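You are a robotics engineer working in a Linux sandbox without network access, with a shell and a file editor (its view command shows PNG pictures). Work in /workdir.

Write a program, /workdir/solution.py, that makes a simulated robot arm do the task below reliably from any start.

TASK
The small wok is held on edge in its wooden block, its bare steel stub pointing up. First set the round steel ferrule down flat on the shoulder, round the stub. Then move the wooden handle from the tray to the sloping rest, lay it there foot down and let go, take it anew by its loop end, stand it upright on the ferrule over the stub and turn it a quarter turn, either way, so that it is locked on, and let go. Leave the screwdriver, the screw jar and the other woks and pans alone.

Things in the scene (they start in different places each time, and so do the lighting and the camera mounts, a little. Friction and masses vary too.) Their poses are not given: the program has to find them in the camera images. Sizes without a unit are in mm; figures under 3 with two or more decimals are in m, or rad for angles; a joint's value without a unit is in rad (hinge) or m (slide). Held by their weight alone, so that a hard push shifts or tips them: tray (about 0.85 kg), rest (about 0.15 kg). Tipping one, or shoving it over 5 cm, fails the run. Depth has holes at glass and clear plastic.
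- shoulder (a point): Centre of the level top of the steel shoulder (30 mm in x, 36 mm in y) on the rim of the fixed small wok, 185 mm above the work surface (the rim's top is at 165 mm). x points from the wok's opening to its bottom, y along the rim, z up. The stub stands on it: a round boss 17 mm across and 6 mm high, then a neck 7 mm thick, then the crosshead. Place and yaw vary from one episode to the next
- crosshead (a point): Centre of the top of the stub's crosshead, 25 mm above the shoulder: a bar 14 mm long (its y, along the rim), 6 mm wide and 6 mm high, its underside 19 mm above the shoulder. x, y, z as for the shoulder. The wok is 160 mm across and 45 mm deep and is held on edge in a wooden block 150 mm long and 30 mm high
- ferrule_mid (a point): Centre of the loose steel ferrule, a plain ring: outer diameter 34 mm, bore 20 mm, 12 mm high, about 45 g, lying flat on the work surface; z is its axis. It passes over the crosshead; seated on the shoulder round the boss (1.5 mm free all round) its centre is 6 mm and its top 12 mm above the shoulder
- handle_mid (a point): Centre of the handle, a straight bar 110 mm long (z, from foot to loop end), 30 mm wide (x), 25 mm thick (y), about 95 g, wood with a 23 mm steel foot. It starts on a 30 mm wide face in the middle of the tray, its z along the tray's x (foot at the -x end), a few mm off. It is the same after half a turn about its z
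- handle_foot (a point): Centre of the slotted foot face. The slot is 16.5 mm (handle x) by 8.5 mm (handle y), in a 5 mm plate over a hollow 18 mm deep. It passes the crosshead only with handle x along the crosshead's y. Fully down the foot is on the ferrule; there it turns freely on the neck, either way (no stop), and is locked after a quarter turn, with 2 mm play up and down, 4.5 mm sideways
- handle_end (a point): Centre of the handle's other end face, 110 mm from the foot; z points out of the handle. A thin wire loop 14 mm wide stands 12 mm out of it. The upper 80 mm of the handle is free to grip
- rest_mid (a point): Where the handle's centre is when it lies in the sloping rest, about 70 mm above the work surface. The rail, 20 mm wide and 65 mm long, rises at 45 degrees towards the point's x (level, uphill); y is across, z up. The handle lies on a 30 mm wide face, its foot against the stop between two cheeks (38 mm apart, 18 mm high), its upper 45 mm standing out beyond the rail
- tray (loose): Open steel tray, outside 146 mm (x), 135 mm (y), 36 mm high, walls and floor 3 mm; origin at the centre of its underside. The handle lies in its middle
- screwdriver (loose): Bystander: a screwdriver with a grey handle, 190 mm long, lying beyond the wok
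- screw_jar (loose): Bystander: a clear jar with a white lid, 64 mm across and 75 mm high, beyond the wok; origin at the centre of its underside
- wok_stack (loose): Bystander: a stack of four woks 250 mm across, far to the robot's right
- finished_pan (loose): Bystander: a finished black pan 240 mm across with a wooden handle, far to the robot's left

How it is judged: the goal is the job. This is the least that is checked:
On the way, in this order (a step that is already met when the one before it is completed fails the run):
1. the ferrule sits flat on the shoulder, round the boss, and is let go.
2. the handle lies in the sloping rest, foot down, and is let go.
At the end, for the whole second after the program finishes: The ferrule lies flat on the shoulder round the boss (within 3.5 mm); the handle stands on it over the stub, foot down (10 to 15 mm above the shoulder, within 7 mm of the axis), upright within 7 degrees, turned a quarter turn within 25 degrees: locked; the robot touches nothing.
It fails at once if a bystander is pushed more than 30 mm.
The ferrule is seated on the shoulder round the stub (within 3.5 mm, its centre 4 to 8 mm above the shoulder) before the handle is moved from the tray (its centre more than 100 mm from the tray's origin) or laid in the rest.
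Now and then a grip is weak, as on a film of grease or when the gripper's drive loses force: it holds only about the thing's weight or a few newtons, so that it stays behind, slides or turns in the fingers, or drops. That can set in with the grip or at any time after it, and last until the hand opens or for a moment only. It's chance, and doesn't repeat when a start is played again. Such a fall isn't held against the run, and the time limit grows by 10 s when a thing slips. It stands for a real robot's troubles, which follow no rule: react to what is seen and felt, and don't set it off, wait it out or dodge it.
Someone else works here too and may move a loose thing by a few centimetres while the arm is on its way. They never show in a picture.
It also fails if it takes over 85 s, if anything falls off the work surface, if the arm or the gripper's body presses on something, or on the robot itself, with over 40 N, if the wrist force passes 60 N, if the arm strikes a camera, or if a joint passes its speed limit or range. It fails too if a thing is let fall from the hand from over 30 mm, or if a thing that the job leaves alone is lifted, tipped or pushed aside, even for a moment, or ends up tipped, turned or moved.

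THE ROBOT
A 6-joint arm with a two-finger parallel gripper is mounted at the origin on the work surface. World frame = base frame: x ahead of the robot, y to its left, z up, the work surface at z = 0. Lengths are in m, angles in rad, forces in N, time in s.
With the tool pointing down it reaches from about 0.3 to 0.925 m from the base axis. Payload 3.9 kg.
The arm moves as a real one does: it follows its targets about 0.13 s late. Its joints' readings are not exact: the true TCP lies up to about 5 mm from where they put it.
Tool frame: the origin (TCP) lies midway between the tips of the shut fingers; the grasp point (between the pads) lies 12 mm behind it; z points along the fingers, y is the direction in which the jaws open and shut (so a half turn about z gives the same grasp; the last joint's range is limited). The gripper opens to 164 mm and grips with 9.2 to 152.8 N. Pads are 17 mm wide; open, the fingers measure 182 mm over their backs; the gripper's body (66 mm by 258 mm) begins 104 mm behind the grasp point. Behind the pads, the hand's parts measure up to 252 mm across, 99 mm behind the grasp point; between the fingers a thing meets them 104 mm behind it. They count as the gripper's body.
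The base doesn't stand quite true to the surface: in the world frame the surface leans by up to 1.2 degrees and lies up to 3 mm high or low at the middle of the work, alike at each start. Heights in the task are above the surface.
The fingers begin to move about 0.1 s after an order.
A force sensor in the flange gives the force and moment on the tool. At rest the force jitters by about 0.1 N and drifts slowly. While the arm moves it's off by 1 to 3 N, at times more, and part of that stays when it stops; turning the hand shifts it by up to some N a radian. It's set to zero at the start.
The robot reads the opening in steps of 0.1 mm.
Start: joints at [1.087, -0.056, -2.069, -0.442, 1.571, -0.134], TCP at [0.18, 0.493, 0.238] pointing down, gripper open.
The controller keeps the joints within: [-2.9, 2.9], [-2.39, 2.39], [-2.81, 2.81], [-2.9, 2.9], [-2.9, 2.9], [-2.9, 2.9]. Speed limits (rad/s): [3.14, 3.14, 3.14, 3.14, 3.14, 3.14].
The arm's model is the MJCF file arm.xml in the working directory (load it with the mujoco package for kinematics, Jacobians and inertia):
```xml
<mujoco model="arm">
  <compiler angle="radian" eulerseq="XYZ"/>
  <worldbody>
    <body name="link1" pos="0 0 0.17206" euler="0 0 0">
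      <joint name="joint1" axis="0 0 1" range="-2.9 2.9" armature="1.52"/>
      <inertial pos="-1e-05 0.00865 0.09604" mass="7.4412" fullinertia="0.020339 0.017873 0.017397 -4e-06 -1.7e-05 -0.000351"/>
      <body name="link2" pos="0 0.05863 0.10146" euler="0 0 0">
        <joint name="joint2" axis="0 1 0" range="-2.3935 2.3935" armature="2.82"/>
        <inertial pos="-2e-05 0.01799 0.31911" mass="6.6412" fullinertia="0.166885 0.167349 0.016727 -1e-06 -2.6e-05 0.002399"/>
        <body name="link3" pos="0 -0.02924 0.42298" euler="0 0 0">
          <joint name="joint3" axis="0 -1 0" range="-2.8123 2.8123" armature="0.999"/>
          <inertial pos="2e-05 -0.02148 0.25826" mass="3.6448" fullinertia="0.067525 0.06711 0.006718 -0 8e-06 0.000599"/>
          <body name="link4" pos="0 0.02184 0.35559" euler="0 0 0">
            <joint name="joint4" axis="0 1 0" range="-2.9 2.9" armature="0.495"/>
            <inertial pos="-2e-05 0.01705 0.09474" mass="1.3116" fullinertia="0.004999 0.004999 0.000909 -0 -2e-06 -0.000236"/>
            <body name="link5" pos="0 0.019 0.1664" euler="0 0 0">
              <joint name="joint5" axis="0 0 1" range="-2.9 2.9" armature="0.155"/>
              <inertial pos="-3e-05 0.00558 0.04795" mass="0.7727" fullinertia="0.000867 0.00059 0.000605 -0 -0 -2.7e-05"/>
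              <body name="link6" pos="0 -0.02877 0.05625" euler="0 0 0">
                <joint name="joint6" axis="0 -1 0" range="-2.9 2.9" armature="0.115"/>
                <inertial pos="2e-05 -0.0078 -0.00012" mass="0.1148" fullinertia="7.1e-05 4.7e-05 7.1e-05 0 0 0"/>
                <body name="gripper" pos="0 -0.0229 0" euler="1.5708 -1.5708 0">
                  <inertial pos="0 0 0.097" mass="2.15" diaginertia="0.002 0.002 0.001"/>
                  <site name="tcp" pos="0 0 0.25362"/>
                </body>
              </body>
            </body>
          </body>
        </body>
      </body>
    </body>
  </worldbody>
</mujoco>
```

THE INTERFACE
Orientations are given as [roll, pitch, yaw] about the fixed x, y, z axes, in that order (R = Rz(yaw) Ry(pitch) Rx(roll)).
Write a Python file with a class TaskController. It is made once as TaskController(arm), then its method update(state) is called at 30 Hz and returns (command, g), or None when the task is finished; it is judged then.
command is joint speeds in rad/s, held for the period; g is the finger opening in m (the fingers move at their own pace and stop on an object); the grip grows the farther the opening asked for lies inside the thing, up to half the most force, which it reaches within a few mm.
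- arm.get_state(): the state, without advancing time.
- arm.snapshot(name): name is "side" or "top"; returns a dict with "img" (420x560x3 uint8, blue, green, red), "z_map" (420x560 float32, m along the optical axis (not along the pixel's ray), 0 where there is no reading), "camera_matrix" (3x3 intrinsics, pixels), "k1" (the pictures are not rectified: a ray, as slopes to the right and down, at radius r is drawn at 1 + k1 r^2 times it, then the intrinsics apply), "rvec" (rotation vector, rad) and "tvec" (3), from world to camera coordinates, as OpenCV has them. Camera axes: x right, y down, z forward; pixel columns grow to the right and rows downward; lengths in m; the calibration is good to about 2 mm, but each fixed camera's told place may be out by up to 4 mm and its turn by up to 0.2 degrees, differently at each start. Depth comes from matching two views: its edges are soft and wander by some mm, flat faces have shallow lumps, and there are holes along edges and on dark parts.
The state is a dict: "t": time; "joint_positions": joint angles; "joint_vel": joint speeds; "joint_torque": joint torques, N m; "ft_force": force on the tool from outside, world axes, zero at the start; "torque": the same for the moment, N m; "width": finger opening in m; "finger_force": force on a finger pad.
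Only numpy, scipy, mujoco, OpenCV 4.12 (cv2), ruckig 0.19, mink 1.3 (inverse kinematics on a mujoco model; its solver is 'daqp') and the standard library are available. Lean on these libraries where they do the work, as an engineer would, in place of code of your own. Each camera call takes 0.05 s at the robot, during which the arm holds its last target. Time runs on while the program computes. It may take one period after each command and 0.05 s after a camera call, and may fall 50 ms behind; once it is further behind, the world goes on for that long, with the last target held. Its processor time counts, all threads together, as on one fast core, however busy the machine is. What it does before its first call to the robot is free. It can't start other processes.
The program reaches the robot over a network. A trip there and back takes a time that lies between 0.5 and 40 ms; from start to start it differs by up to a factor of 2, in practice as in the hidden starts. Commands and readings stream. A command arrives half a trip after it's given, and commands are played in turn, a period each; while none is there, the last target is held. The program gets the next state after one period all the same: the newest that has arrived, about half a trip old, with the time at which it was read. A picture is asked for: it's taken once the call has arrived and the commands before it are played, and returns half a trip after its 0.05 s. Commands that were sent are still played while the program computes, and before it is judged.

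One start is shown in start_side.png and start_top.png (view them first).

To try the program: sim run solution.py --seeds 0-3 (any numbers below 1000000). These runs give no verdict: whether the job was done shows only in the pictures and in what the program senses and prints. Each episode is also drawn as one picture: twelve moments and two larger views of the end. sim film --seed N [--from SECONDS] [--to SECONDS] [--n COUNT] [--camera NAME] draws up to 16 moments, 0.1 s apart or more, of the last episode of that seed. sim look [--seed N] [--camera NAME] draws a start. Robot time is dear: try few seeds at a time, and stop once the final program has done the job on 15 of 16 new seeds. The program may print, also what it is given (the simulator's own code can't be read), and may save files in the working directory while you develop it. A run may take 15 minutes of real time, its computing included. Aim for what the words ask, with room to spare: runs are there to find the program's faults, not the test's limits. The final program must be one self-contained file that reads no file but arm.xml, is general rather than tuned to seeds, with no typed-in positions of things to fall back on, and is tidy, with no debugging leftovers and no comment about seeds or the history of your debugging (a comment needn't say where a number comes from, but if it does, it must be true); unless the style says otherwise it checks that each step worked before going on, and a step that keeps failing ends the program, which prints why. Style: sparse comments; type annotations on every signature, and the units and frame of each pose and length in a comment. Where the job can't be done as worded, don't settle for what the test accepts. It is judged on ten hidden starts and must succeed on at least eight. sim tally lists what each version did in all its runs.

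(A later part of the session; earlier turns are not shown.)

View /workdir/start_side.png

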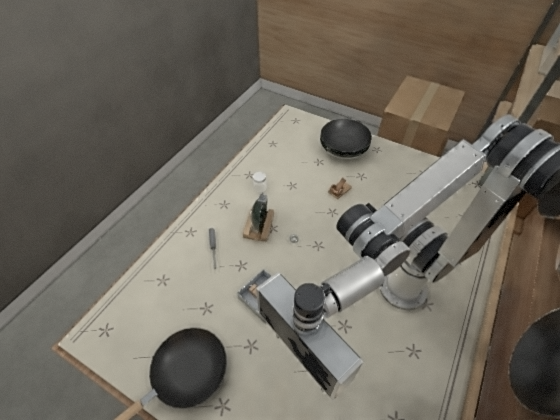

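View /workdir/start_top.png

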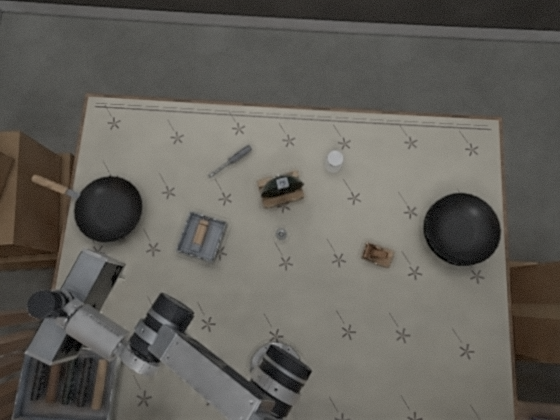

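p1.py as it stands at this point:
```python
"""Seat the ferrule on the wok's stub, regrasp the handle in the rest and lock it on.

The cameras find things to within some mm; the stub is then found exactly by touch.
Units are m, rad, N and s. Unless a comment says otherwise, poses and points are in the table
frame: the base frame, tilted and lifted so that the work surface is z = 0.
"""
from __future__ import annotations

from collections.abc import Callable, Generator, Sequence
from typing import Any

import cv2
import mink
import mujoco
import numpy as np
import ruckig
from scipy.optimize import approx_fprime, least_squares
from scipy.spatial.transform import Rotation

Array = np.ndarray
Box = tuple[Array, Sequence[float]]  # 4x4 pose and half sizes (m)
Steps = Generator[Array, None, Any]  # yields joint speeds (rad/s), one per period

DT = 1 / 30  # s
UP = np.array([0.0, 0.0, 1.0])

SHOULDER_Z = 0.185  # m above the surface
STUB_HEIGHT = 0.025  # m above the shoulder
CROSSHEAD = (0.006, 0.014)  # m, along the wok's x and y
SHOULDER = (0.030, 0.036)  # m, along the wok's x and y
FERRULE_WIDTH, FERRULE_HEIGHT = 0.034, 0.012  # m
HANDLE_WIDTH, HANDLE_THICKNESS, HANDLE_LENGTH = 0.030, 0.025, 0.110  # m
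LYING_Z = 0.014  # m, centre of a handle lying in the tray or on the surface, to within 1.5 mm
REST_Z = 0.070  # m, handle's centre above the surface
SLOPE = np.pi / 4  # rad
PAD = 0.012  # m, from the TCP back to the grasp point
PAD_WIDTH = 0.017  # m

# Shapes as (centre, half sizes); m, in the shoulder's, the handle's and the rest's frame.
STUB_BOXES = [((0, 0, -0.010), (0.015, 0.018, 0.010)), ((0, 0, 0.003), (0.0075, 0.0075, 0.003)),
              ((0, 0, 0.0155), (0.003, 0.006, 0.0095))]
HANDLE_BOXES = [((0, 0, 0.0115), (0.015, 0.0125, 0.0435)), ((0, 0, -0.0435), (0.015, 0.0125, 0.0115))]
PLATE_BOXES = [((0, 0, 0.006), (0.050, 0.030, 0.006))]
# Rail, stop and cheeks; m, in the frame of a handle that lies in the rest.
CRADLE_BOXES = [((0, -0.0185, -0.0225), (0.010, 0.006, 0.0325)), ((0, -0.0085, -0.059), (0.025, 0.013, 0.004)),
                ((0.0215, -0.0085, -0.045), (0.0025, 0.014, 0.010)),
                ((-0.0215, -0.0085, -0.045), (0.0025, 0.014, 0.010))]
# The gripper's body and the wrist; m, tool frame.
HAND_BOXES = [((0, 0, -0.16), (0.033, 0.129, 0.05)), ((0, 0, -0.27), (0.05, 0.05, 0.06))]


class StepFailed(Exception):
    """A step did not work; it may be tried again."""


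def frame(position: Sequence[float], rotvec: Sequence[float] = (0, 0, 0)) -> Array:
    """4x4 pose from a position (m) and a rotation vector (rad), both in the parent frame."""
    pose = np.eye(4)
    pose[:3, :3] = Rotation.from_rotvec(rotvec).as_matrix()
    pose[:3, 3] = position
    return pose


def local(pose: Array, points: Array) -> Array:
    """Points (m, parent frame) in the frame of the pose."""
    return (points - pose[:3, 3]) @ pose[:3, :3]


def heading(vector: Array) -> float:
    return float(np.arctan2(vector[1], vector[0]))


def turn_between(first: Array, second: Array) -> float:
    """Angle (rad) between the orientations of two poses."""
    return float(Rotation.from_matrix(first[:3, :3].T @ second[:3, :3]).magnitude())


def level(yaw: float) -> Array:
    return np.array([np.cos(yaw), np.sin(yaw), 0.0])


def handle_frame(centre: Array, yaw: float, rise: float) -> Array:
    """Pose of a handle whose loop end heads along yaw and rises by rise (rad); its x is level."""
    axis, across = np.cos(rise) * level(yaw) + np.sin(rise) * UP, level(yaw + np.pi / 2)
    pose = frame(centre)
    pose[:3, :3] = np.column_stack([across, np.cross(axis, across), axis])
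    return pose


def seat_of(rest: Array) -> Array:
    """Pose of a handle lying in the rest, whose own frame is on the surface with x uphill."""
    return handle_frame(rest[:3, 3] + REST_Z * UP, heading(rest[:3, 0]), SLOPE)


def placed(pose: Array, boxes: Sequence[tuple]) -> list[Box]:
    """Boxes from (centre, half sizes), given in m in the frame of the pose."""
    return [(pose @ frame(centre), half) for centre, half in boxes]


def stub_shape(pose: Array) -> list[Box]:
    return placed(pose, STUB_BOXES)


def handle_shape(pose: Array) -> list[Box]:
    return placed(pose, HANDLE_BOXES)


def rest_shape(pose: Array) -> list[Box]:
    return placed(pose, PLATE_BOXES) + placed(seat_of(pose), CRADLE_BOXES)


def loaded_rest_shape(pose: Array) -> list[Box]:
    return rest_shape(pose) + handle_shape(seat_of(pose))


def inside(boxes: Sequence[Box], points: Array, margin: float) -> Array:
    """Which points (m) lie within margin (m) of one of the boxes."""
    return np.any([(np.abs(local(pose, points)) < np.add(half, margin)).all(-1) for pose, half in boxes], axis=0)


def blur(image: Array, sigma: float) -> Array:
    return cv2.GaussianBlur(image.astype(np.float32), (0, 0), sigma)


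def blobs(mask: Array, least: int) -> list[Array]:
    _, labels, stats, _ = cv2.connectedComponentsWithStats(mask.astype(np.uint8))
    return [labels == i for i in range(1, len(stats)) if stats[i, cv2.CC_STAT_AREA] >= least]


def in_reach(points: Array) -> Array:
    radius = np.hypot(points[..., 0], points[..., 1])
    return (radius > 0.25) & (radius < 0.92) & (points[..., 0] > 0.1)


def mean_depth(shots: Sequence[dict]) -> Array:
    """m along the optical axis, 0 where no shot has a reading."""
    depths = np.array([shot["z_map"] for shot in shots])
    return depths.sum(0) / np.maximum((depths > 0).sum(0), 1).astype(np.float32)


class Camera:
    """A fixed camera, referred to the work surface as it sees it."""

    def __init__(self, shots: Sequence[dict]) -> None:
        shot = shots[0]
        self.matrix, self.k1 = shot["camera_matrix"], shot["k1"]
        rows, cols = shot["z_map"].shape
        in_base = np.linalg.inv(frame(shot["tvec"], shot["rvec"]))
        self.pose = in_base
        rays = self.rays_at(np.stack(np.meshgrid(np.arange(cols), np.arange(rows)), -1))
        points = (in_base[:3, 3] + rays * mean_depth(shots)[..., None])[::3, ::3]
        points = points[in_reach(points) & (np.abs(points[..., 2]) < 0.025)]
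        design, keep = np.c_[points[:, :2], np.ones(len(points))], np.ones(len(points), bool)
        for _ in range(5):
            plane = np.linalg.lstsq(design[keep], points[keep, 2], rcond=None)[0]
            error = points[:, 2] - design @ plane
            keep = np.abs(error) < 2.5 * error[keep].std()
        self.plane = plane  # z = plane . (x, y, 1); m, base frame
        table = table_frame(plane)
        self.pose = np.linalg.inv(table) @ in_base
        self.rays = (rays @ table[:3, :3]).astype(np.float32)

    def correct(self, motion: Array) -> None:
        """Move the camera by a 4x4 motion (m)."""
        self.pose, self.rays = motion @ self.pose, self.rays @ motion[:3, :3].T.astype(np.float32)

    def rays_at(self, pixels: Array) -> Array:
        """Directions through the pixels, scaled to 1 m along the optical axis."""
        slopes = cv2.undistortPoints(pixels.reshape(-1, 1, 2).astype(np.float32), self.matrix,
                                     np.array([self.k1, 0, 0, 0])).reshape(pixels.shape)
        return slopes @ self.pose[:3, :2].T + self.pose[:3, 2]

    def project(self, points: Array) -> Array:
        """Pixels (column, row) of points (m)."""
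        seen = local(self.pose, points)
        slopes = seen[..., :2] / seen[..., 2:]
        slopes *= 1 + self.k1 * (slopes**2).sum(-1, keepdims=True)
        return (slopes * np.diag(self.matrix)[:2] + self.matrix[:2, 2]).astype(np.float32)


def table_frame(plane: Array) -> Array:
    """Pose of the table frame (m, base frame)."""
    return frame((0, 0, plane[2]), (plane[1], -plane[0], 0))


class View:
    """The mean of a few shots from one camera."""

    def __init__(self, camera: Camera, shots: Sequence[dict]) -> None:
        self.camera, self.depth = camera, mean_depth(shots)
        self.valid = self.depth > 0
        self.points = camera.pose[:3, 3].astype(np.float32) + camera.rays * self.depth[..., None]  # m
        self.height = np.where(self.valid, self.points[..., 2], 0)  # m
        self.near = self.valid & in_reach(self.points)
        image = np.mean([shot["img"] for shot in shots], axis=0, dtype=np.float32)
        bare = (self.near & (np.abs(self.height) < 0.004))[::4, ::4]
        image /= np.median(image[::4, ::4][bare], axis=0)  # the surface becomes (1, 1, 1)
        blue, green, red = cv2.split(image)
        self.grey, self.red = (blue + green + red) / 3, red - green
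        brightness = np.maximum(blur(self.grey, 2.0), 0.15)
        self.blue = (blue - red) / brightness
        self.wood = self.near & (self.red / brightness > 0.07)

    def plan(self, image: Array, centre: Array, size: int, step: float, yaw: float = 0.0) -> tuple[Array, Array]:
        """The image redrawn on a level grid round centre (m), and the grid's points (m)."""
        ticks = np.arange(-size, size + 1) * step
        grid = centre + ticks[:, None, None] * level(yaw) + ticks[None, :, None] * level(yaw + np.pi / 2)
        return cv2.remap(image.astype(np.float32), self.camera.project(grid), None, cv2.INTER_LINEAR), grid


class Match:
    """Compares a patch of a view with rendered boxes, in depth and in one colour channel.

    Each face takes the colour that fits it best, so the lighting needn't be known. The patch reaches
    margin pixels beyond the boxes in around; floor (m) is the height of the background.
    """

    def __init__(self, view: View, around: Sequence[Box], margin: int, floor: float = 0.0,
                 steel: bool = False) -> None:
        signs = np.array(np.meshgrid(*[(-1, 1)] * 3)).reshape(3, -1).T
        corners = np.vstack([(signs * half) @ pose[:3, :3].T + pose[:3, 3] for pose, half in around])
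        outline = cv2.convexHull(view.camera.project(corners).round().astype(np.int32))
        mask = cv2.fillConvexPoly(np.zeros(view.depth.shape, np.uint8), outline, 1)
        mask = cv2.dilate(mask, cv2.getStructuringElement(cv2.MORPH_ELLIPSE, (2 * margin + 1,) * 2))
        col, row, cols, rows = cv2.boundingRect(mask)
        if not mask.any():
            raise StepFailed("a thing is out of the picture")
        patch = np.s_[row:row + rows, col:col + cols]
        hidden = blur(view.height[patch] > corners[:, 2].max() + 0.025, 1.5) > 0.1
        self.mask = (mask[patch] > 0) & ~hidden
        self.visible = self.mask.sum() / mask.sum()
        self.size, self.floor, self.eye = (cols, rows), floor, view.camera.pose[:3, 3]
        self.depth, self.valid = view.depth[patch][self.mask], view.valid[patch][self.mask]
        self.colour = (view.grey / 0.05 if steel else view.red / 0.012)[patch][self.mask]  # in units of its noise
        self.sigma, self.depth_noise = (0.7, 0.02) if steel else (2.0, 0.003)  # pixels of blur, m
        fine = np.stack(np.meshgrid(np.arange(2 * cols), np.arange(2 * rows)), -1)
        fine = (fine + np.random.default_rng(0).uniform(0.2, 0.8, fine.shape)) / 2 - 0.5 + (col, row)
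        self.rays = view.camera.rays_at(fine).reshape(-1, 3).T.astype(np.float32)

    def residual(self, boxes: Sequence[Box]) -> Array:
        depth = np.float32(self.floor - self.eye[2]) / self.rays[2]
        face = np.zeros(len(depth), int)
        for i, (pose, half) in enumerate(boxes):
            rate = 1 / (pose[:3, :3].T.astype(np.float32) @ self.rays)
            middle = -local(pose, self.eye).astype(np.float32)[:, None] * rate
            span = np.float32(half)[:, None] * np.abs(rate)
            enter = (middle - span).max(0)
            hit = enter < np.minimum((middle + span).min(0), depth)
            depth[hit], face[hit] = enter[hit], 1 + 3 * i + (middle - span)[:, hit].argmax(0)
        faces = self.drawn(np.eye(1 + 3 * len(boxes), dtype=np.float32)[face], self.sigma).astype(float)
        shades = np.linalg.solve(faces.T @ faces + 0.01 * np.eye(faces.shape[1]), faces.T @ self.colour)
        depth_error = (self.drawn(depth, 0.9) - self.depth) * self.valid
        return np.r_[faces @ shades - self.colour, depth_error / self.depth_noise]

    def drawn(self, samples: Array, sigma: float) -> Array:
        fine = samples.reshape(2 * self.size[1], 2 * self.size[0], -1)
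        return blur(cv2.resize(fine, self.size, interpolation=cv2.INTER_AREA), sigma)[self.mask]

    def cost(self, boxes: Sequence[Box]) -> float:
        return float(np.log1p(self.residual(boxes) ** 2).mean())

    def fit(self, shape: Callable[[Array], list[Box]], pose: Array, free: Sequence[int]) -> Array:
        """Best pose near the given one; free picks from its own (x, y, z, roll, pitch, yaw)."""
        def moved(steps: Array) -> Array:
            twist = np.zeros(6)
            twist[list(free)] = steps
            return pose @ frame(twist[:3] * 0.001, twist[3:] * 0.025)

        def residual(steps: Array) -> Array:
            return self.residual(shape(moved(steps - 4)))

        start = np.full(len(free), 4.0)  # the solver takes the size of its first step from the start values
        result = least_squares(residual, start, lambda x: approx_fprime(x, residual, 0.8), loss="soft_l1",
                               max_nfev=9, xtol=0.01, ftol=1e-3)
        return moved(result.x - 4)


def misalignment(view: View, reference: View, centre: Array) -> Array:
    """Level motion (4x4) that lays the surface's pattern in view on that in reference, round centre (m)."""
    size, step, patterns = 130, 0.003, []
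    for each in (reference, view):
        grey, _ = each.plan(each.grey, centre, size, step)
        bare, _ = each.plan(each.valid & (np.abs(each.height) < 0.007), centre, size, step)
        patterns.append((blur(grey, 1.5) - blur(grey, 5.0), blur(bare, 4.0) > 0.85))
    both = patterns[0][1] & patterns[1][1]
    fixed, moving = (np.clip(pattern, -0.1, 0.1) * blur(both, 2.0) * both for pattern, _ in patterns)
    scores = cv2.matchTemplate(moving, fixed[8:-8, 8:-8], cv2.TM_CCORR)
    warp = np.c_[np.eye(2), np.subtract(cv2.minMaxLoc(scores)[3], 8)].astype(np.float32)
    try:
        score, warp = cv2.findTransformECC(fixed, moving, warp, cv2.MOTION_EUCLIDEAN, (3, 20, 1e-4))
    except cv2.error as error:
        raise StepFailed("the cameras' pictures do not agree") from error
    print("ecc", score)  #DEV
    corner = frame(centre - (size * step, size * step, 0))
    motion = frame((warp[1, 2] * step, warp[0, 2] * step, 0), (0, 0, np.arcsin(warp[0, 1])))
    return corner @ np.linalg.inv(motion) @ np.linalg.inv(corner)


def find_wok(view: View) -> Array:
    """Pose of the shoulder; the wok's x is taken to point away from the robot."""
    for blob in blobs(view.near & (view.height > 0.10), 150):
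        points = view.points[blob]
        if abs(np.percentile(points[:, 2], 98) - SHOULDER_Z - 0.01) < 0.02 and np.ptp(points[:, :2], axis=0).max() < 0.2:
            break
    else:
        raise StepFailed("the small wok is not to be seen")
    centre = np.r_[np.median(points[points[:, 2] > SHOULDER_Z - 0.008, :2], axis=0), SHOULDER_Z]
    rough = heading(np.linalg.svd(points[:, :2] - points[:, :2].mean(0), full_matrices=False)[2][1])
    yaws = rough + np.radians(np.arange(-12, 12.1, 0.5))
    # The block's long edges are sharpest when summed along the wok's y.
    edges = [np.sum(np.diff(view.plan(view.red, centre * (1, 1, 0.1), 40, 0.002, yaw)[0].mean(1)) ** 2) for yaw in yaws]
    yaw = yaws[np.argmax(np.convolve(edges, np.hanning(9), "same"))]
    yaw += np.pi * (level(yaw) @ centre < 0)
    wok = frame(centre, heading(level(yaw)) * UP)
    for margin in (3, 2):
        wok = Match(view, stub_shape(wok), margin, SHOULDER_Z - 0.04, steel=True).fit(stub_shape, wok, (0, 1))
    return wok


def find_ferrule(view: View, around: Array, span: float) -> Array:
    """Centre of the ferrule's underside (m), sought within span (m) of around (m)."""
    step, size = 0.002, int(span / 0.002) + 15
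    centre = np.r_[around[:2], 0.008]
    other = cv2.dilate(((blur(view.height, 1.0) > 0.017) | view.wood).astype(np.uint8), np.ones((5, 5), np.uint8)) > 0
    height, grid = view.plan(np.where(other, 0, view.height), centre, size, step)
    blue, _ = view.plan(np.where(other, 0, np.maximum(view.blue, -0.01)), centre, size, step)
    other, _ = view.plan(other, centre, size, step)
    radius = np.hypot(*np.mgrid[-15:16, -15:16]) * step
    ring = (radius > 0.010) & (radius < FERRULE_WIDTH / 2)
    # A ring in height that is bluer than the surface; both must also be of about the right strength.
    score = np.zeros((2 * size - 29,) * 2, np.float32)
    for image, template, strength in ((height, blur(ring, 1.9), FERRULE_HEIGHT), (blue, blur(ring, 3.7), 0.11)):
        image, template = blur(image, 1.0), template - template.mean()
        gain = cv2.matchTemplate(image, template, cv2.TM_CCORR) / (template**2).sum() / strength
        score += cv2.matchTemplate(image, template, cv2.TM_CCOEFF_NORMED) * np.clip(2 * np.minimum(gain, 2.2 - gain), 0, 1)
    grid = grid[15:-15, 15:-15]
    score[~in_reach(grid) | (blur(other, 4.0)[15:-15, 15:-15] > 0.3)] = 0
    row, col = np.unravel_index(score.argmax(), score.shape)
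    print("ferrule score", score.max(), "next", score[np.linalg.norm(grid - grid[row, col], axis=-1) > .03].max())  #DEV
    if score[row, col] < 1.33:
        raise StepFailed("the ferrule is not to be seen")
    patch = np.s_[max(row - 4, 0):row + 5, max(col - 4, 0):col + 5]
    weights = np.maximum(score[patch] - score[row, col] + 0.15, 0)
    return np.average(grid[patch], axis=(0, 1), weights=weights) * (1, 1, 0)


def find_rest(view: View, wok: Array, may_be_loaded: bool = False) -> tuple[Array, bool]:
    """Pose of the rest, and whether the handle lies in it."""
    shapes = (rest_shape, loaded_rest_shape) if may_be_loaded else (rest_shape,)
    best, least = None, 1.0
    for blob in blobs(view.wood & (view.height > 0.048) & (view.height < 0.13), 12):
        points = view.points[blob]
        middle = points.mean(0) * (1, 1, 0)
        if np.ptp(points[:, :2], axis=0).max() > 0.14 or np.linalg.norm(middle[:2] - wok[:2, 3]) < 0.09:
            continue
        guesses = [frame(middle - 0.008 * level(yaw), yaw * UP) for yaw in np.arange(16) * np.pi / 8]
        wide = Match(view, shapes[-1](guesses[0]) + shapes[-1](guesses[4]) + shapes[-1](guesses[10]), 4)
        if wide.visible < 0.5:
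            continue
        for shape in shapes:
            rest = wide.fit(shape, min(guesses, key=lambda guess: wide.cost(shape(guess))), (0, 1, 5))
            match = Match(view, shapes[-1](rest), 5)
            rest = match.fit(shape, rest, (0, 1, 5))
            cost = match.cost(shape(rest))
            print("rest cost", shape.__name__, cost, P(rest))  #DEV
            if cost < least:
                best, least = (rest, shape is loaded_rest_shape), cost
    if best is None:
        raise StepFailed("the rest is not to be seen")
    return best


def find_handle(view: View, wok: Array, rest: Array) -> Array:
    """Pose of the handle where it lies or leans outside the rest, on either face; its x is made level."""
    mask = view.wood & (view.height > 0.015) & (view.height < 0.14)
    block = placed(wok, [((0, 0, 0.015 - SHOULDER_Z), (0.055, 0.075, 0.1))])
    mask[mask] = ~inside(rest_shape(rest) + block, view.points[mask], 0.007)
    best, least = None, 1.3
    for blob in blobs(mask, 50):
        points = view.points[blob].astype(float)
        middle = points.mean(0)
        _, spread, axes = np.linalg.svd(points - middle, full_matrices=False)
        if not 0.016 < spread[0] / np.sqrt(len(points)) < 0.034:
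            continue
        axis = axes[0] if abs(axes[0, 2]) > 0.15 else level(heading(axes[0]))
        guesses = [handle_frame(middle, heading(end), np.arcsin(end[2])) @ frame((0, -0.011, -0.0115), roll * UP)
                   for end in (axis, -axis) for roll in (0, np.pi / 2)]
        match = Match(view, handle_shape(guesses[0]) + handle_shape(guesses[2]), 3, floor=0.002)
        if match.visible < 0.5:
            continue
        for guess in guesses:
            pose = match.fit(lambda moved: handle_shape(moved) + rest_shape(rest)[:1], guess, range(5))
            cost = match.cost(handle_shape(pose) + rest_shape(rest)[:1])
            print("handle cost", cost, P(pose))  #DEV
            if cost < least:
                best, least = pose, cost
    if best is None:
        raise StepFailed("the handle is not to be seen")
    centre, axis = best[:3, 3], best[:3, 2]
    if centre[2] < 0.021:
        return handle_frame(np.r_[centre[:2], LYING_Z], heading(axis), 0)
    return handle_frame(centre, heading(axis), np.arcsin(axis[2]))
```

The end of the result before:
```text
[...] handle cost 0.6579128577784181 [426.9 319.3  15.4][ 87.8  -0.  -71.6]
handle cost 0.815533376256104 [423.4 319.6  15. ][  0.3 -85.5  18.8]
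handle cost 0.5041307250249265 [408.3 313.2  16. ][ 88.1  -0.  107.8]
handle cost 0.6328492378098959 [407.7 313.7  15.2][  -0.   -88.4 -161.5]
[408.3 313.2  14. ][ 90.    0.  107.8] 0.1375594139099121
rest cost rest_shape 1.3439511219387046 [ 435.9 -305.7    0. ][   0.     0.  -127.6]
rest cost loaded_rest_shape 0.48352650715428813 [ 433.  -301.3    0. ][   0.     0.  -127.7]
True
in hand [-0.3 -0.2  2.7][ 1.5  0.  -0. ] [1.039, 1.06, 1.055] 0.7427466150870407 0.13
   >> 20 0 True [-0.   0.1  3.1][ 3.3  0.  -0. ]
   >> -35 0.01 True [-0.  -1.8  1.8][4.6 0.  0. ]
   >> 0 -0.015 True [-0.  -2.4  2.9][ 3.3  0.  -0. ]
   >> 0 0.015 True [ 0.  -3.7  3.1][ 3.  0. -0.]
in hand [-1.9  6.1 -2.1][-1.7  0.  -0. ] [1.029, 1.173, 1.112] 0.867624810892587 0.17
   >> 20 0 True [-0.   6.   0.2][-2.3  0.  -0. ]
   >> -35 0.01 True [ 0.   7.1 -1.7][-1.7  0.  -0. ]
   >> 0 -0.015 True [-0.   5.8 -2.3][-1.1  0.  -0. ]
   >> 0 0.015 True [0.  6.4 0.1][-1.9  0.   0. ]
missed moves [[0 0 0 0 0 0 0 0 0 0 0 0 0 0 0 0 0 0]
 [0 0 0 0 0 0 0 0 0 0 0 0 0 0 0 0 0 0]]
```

```bash
cd /workdir; cat > f.sh <<'E'
grep -v -e score -e "rest cost" -e "handle cost" -e ecc -e "printed:" -e "drawn, pic" | sed 's/peaks (forces[^)]*)//'
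E
sim run run.py --seeds 8-11 | sh f.sh
```

```text
seed 8: ran (57.59 s, 1.38 s of it while the program computed)
  : {'wrist_N': 27.12, 'joint_speed': 0.77}; upsets: ['ferrule was moved 16 mm at 10.8 s']
    [0.0] wok [603.9  76.9 185. ][ 0.   0.  11.4] rest [ 381.5 -299.     0. ][   0.     0.  -130.8] [-0.0033 -0.0016  0.    ]
    [5.1] pinch 0.0004 0.0298 12.0584 -0.0 17.4336
    [8.7] pinch 0.0031 0.0358 11.5534 0.0 0.6136
    [11.2] ferrule [0.4298 0.0175 0.    ] [0.0116 0.0077 0.    ] [ 0.4298  0.0175  0.     -0.4593  0.    ]
    [12.1] ferrule [0.4414 0.0252 0.    ] [-0.0004  0.0003  0.    ] [ 0.4414  0.0252  0.     -0.4427  0.    ]
    [15.1] table [ 0.0001 -0.0001 -0.0031]
    [15.7] grip 0.0315 76.1571
    [21.9] offset 0 0.0059
    [26.6] lower (0, 0) [ 0.1398  0.006  -1.3232]
    [27.7] ferrule down True 0.0271
    [27.8] pick [464.5 279.4  14. ][90.   0.  83.3] [ 0.4585  0.2801  0.0123 -0.1167  0.5236]
    [29.8] confirm handle_shape [ 0.6  0.  -1.2][0.  0.3 0. ] cost 0.52 vis 0.82
    [31.3] grip 0.0294 76.3045
    [33.6] WEAK force 18.0695 lay_in_rest/look/wait
    [33.8] in hand [-2.1  3.1  1.5][2.9 0.  0. ] [1.063, 1.035, 1.036] 0.51
    [33.8] confirm rest_shape [-0.9  0.1  0. ][0. 0. 3.] cost 0.42 vis 0.95
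    [36.6] rest contact [ 0.2354 -0.2233  3.521 ]
    [38.7] confirm handle_shape [-0.6  0.4  0.9][2.3 0.  0. ] cost 0.54 vis 1.00
    [40.0] grip 0.0296 75.6625
    [42.5] in hand [-3.7  4.2 -0.4][1.8 0.  0. ] [0.889, 1.072, 1.1] 0.8618
    [47.4] offset 0 0.0035
    [49.6] offset 1 0.0014
    [52.9] lower (0, 0) [0.1233 0.0213 1.9128]
    [55.0] pull [ 0.427  -0.5934  0.8178]
    [56.3] Done: the ferrule is seated and the handle is locked on.
    [56.3] data/r646168.pkl
seed 9: ran (56.38 s, 1.6 s of it while the program computed)
  : {'wrist_N': 15.68, 'joint_speed': 0.77}; upsets: ['ferrule was moved 22 mm at 10.2 s']
    [0.0] wok [639.   10.5 185. ][ 0.   0.  11.6] rest [ 378.6 -298.9    0. ][   0.     0.  -140.6] [-0.0029  0.0027  0.    ]
    [4.6] pinch 0.0067 0.0299 16.8456 -0.0 9.1801
    [8.4] pinch -0.0009 0.0359 16.7599 -0.0 0.5944
    [10.7] ferrule [0.4368 0.0425 0.    ] [-0.0191 -0.011   0.    ] [ 0.4368  0.0425  0.     -0.4487  0.    ]
    [11.6] ferrule [0.4176 0.0316 0.    ] [-0.0004  0.0011  0.    ] [ 0.4176  0.0316  0.     -0.4751  0.    ]
    [14.0] table [0.     0.     0.0028]
    [14.6] grip 0.0325 76.3988
    [19.7] offset 0 -0.0016
    [24.5] lower (0, 0) [ 0.1996  0.001  -1.5622]
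    [25.6] ferrule down True 0.0271
    [25.7] pick [450.4 324.4  14. ][ 90.    0.  115.2] [0.4427 0.3207 0.014  0.4402 0.7854]
    [27.8] confirm handle_shape [2.1 0.  1. ][0.  1.3 0. ] cost 0.61 vis 0.74
    [29.3] grip 0.0294 76.3928
    [32.2] in hand [ 2.2 -1.2  2.1][-1.2  0.   0. ] [0.962, 0.964, 0.971] 0.6573
    [32.2] confirm rest_shape [0.2 1.9 0. ][0. 0. 2.] cost 0.37 vis 0.98
    [35.2] rest contact [ 0.4233 -0.2708  0.2974]
    [37.1] confirm handle_shape [ 1.3 -5.   1.5][-1.1  0.   0. ] cost 0.57 vis 1.00
    [38.4] grip 0.0296 75.5973
    [41.0] in hand [-3.   0.4 -4.1][ 3.7  0.  -0. ] [0.857, 0.968, 0.977] 0.9069
    [45.7] offset 0 0.0027
    [47.9] offset 1 0.0013
    [51.4] lower (0, 0) [0.0625 0.0021 0.009 ]
    [53.5] pull [ 0.4039 -0.5417  0.888 ]
    [54.8] Done: the ferrule is seated and the handle is locked on.
    [54.8] data/r500193.pkl
seed 10: ran (62.18 s, 1.27 s of it while the program computed)
  : {'wrist_N': 24.74, 'joint_speed': 0.73}
    [0.0] wok [637.3   0.7 185. ][  0.   0. -14.] rest [ 403.8 -259.9    0. ][   0.     0.  -125.6] [-0.      0.0033  0.    ]
    [5.3] pinch 0.0014 0.0299 16.2802 -0.0 8.0083
    [9.0] pinch -0.0008 0.0359 16.1205 0.0 -1.5405
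    [11.3] ferrule [0.4252 0.0489 0.    ] [0.0013 0.0001 0.    ] [ 0.4252  0.0489  0.     -0.4567  0.    ]
    [13.9] table [ 0.0001 -0.      0.0015]
    [14.5] grip 0.0317 76.3061
    [19.9] offset 0 0.0005
    [24.7] lower (0, 0) [ 0.2064  0.1142 -1.2206]
    [25.7] ferrule down True 0.0271
    [25.8] pick [429.5 277.7  14. ][ 90.    0.  111.5] [0.4216 0.2746 0.014  0.3761 0.7854]
    [28.0] confirm handle_shape [ 1.5  0.  -0.4][ 0.  -0.3  0. ] cost 0.56 vis 0.75
    [29.5] grip 0.0294 76.3719
    [29.8] WEAK force 18.0728 lay_in_rest/travel/move
    [29.9] 29.9 s: could not mount the handle: the thing slipped out of the fingers.
    [32.2] pick [430.9 278.4  14. ][ 90.    0.  113.9] [0.4231 0.275  0.014  0.4179 0.7854]
    [34.2] confirm handle_shape [1.8 0.  0. ][ 0.  -0.8  0. ] cost 0.49 vis 0.73
    [35.7] grip 0.0294 76.3538
    [38.4] in hand [1.3 2.1 1.2][-3.1  0.   0. ] [1.213, 1.214, 1.207] 0.7071
    [38.4] confirm rest_shape [-0.2  3.6  0. ][0.  0.  2.6] cost 0.42 vis 0.96
    [41.4] rest contact [ 0.2223 -0.1376  2.1099]
    [43.2] confirm handle_shape [0.7 1.  4.3][ 1.1  0.  -0. ] cost 0.56 vis 1.00
    [44.6] grip 0.0296 75.5811
    [47.0] in hand [-1.2  3.4 -1.9][3.4 0.  0. ] [0.841, 0.931, 0.871] 0.9089
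    [51.8] offset 0 0.0042
    [54.1] offset 1 0.0015
    [57.5] lower (0, 0) [0.1331 0.0217 1.3402]
    [59.5] pull [ 0.3296 -0.3765  0.75  ]
    [60.9] Done: the ferrule is seated and the handle is locked on.
    [60.9] data/r247987.pkl
seed 11: ran (55.94 s, 0.92 s of it while the program computed)
  : {'wrist_N': 23.29, 'joint_speed': 0.69}
    [0.0] wok [586.2  29.5 185. ][  0.    0.  -19.5] rest [ 441.8 -285.5    0. ][   0.     0.  -118.3] [0.0067 0.0022 0.    ]
    [5.2] pinch -0.0006 0.0298 11.0309 -0.0001 -0.2315
    [9.0] pinch 0.0001 0.0358 9.3181 -0.0 0.9313
    [11.2] ferrule [0.4398 0.0015 0.    ] [ 0.0045 -0.0034  0.    ] [ 0.4398  0.0015  0.     -0.4341  0.    ]
    [14.4] table [ 0.0001  0.     -0.004 ]
    [15.0] grip 0.0322 76.3982
    [20.2] offset 0 0.0
    [25.0] lower (0, 0) [ 0.2292 -0.1478 -1.2427]
    [26.0] ferrule down True 0.0271
    [26.1] pick [389.5 315.7  14. ][90.   0.  70.5] [ 0.3815  0.3185  0.014  -0.3406  0.7854]
    [28.4] confirm handle_shape [-1.4  0.   0.7][ 0.  -0.2  0. ] cost 0.71 vis 0.83
    [29.9] grip 0.0294 76.3692
    [32.3] in hand [ 1.2  0.7 -2.3][2.9 0.  0. ] [1.089, 1.087, 1.083] 0.7462
    [32.3] confirm rest_shape [0.8 0.6 0. ][0.  0.  1.3] cost 0.38 vis 0.94
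    [35.3] rest contact [ 0.0372 -0.1962  1.37  ]
    [37.1] confirm handle_shape [ 0.5 -1.5  0.8][-2.5  0.  -0. ] cost 0.52 vis 1.00
    [38.5] grip 0.0296 75.6195
    [40.8] in hand [ 3.3 -2.5 -1.5][8.1 0.  0. ] [1.054, 1.061, 1.137] 0.882
    [45.5] offset 0 0.0027
    [47.8] offset 1 0.0014
    [51.2] lower (0, 0) [0.2478 0.0023 0.8589]
    [53.3] pull [ 0.3037 -0.2988  0.7076]
    [54.6] Done: the ferrule is seated and the handle is locked on.
    [54.6] data/r665450.pkl
4 run
```

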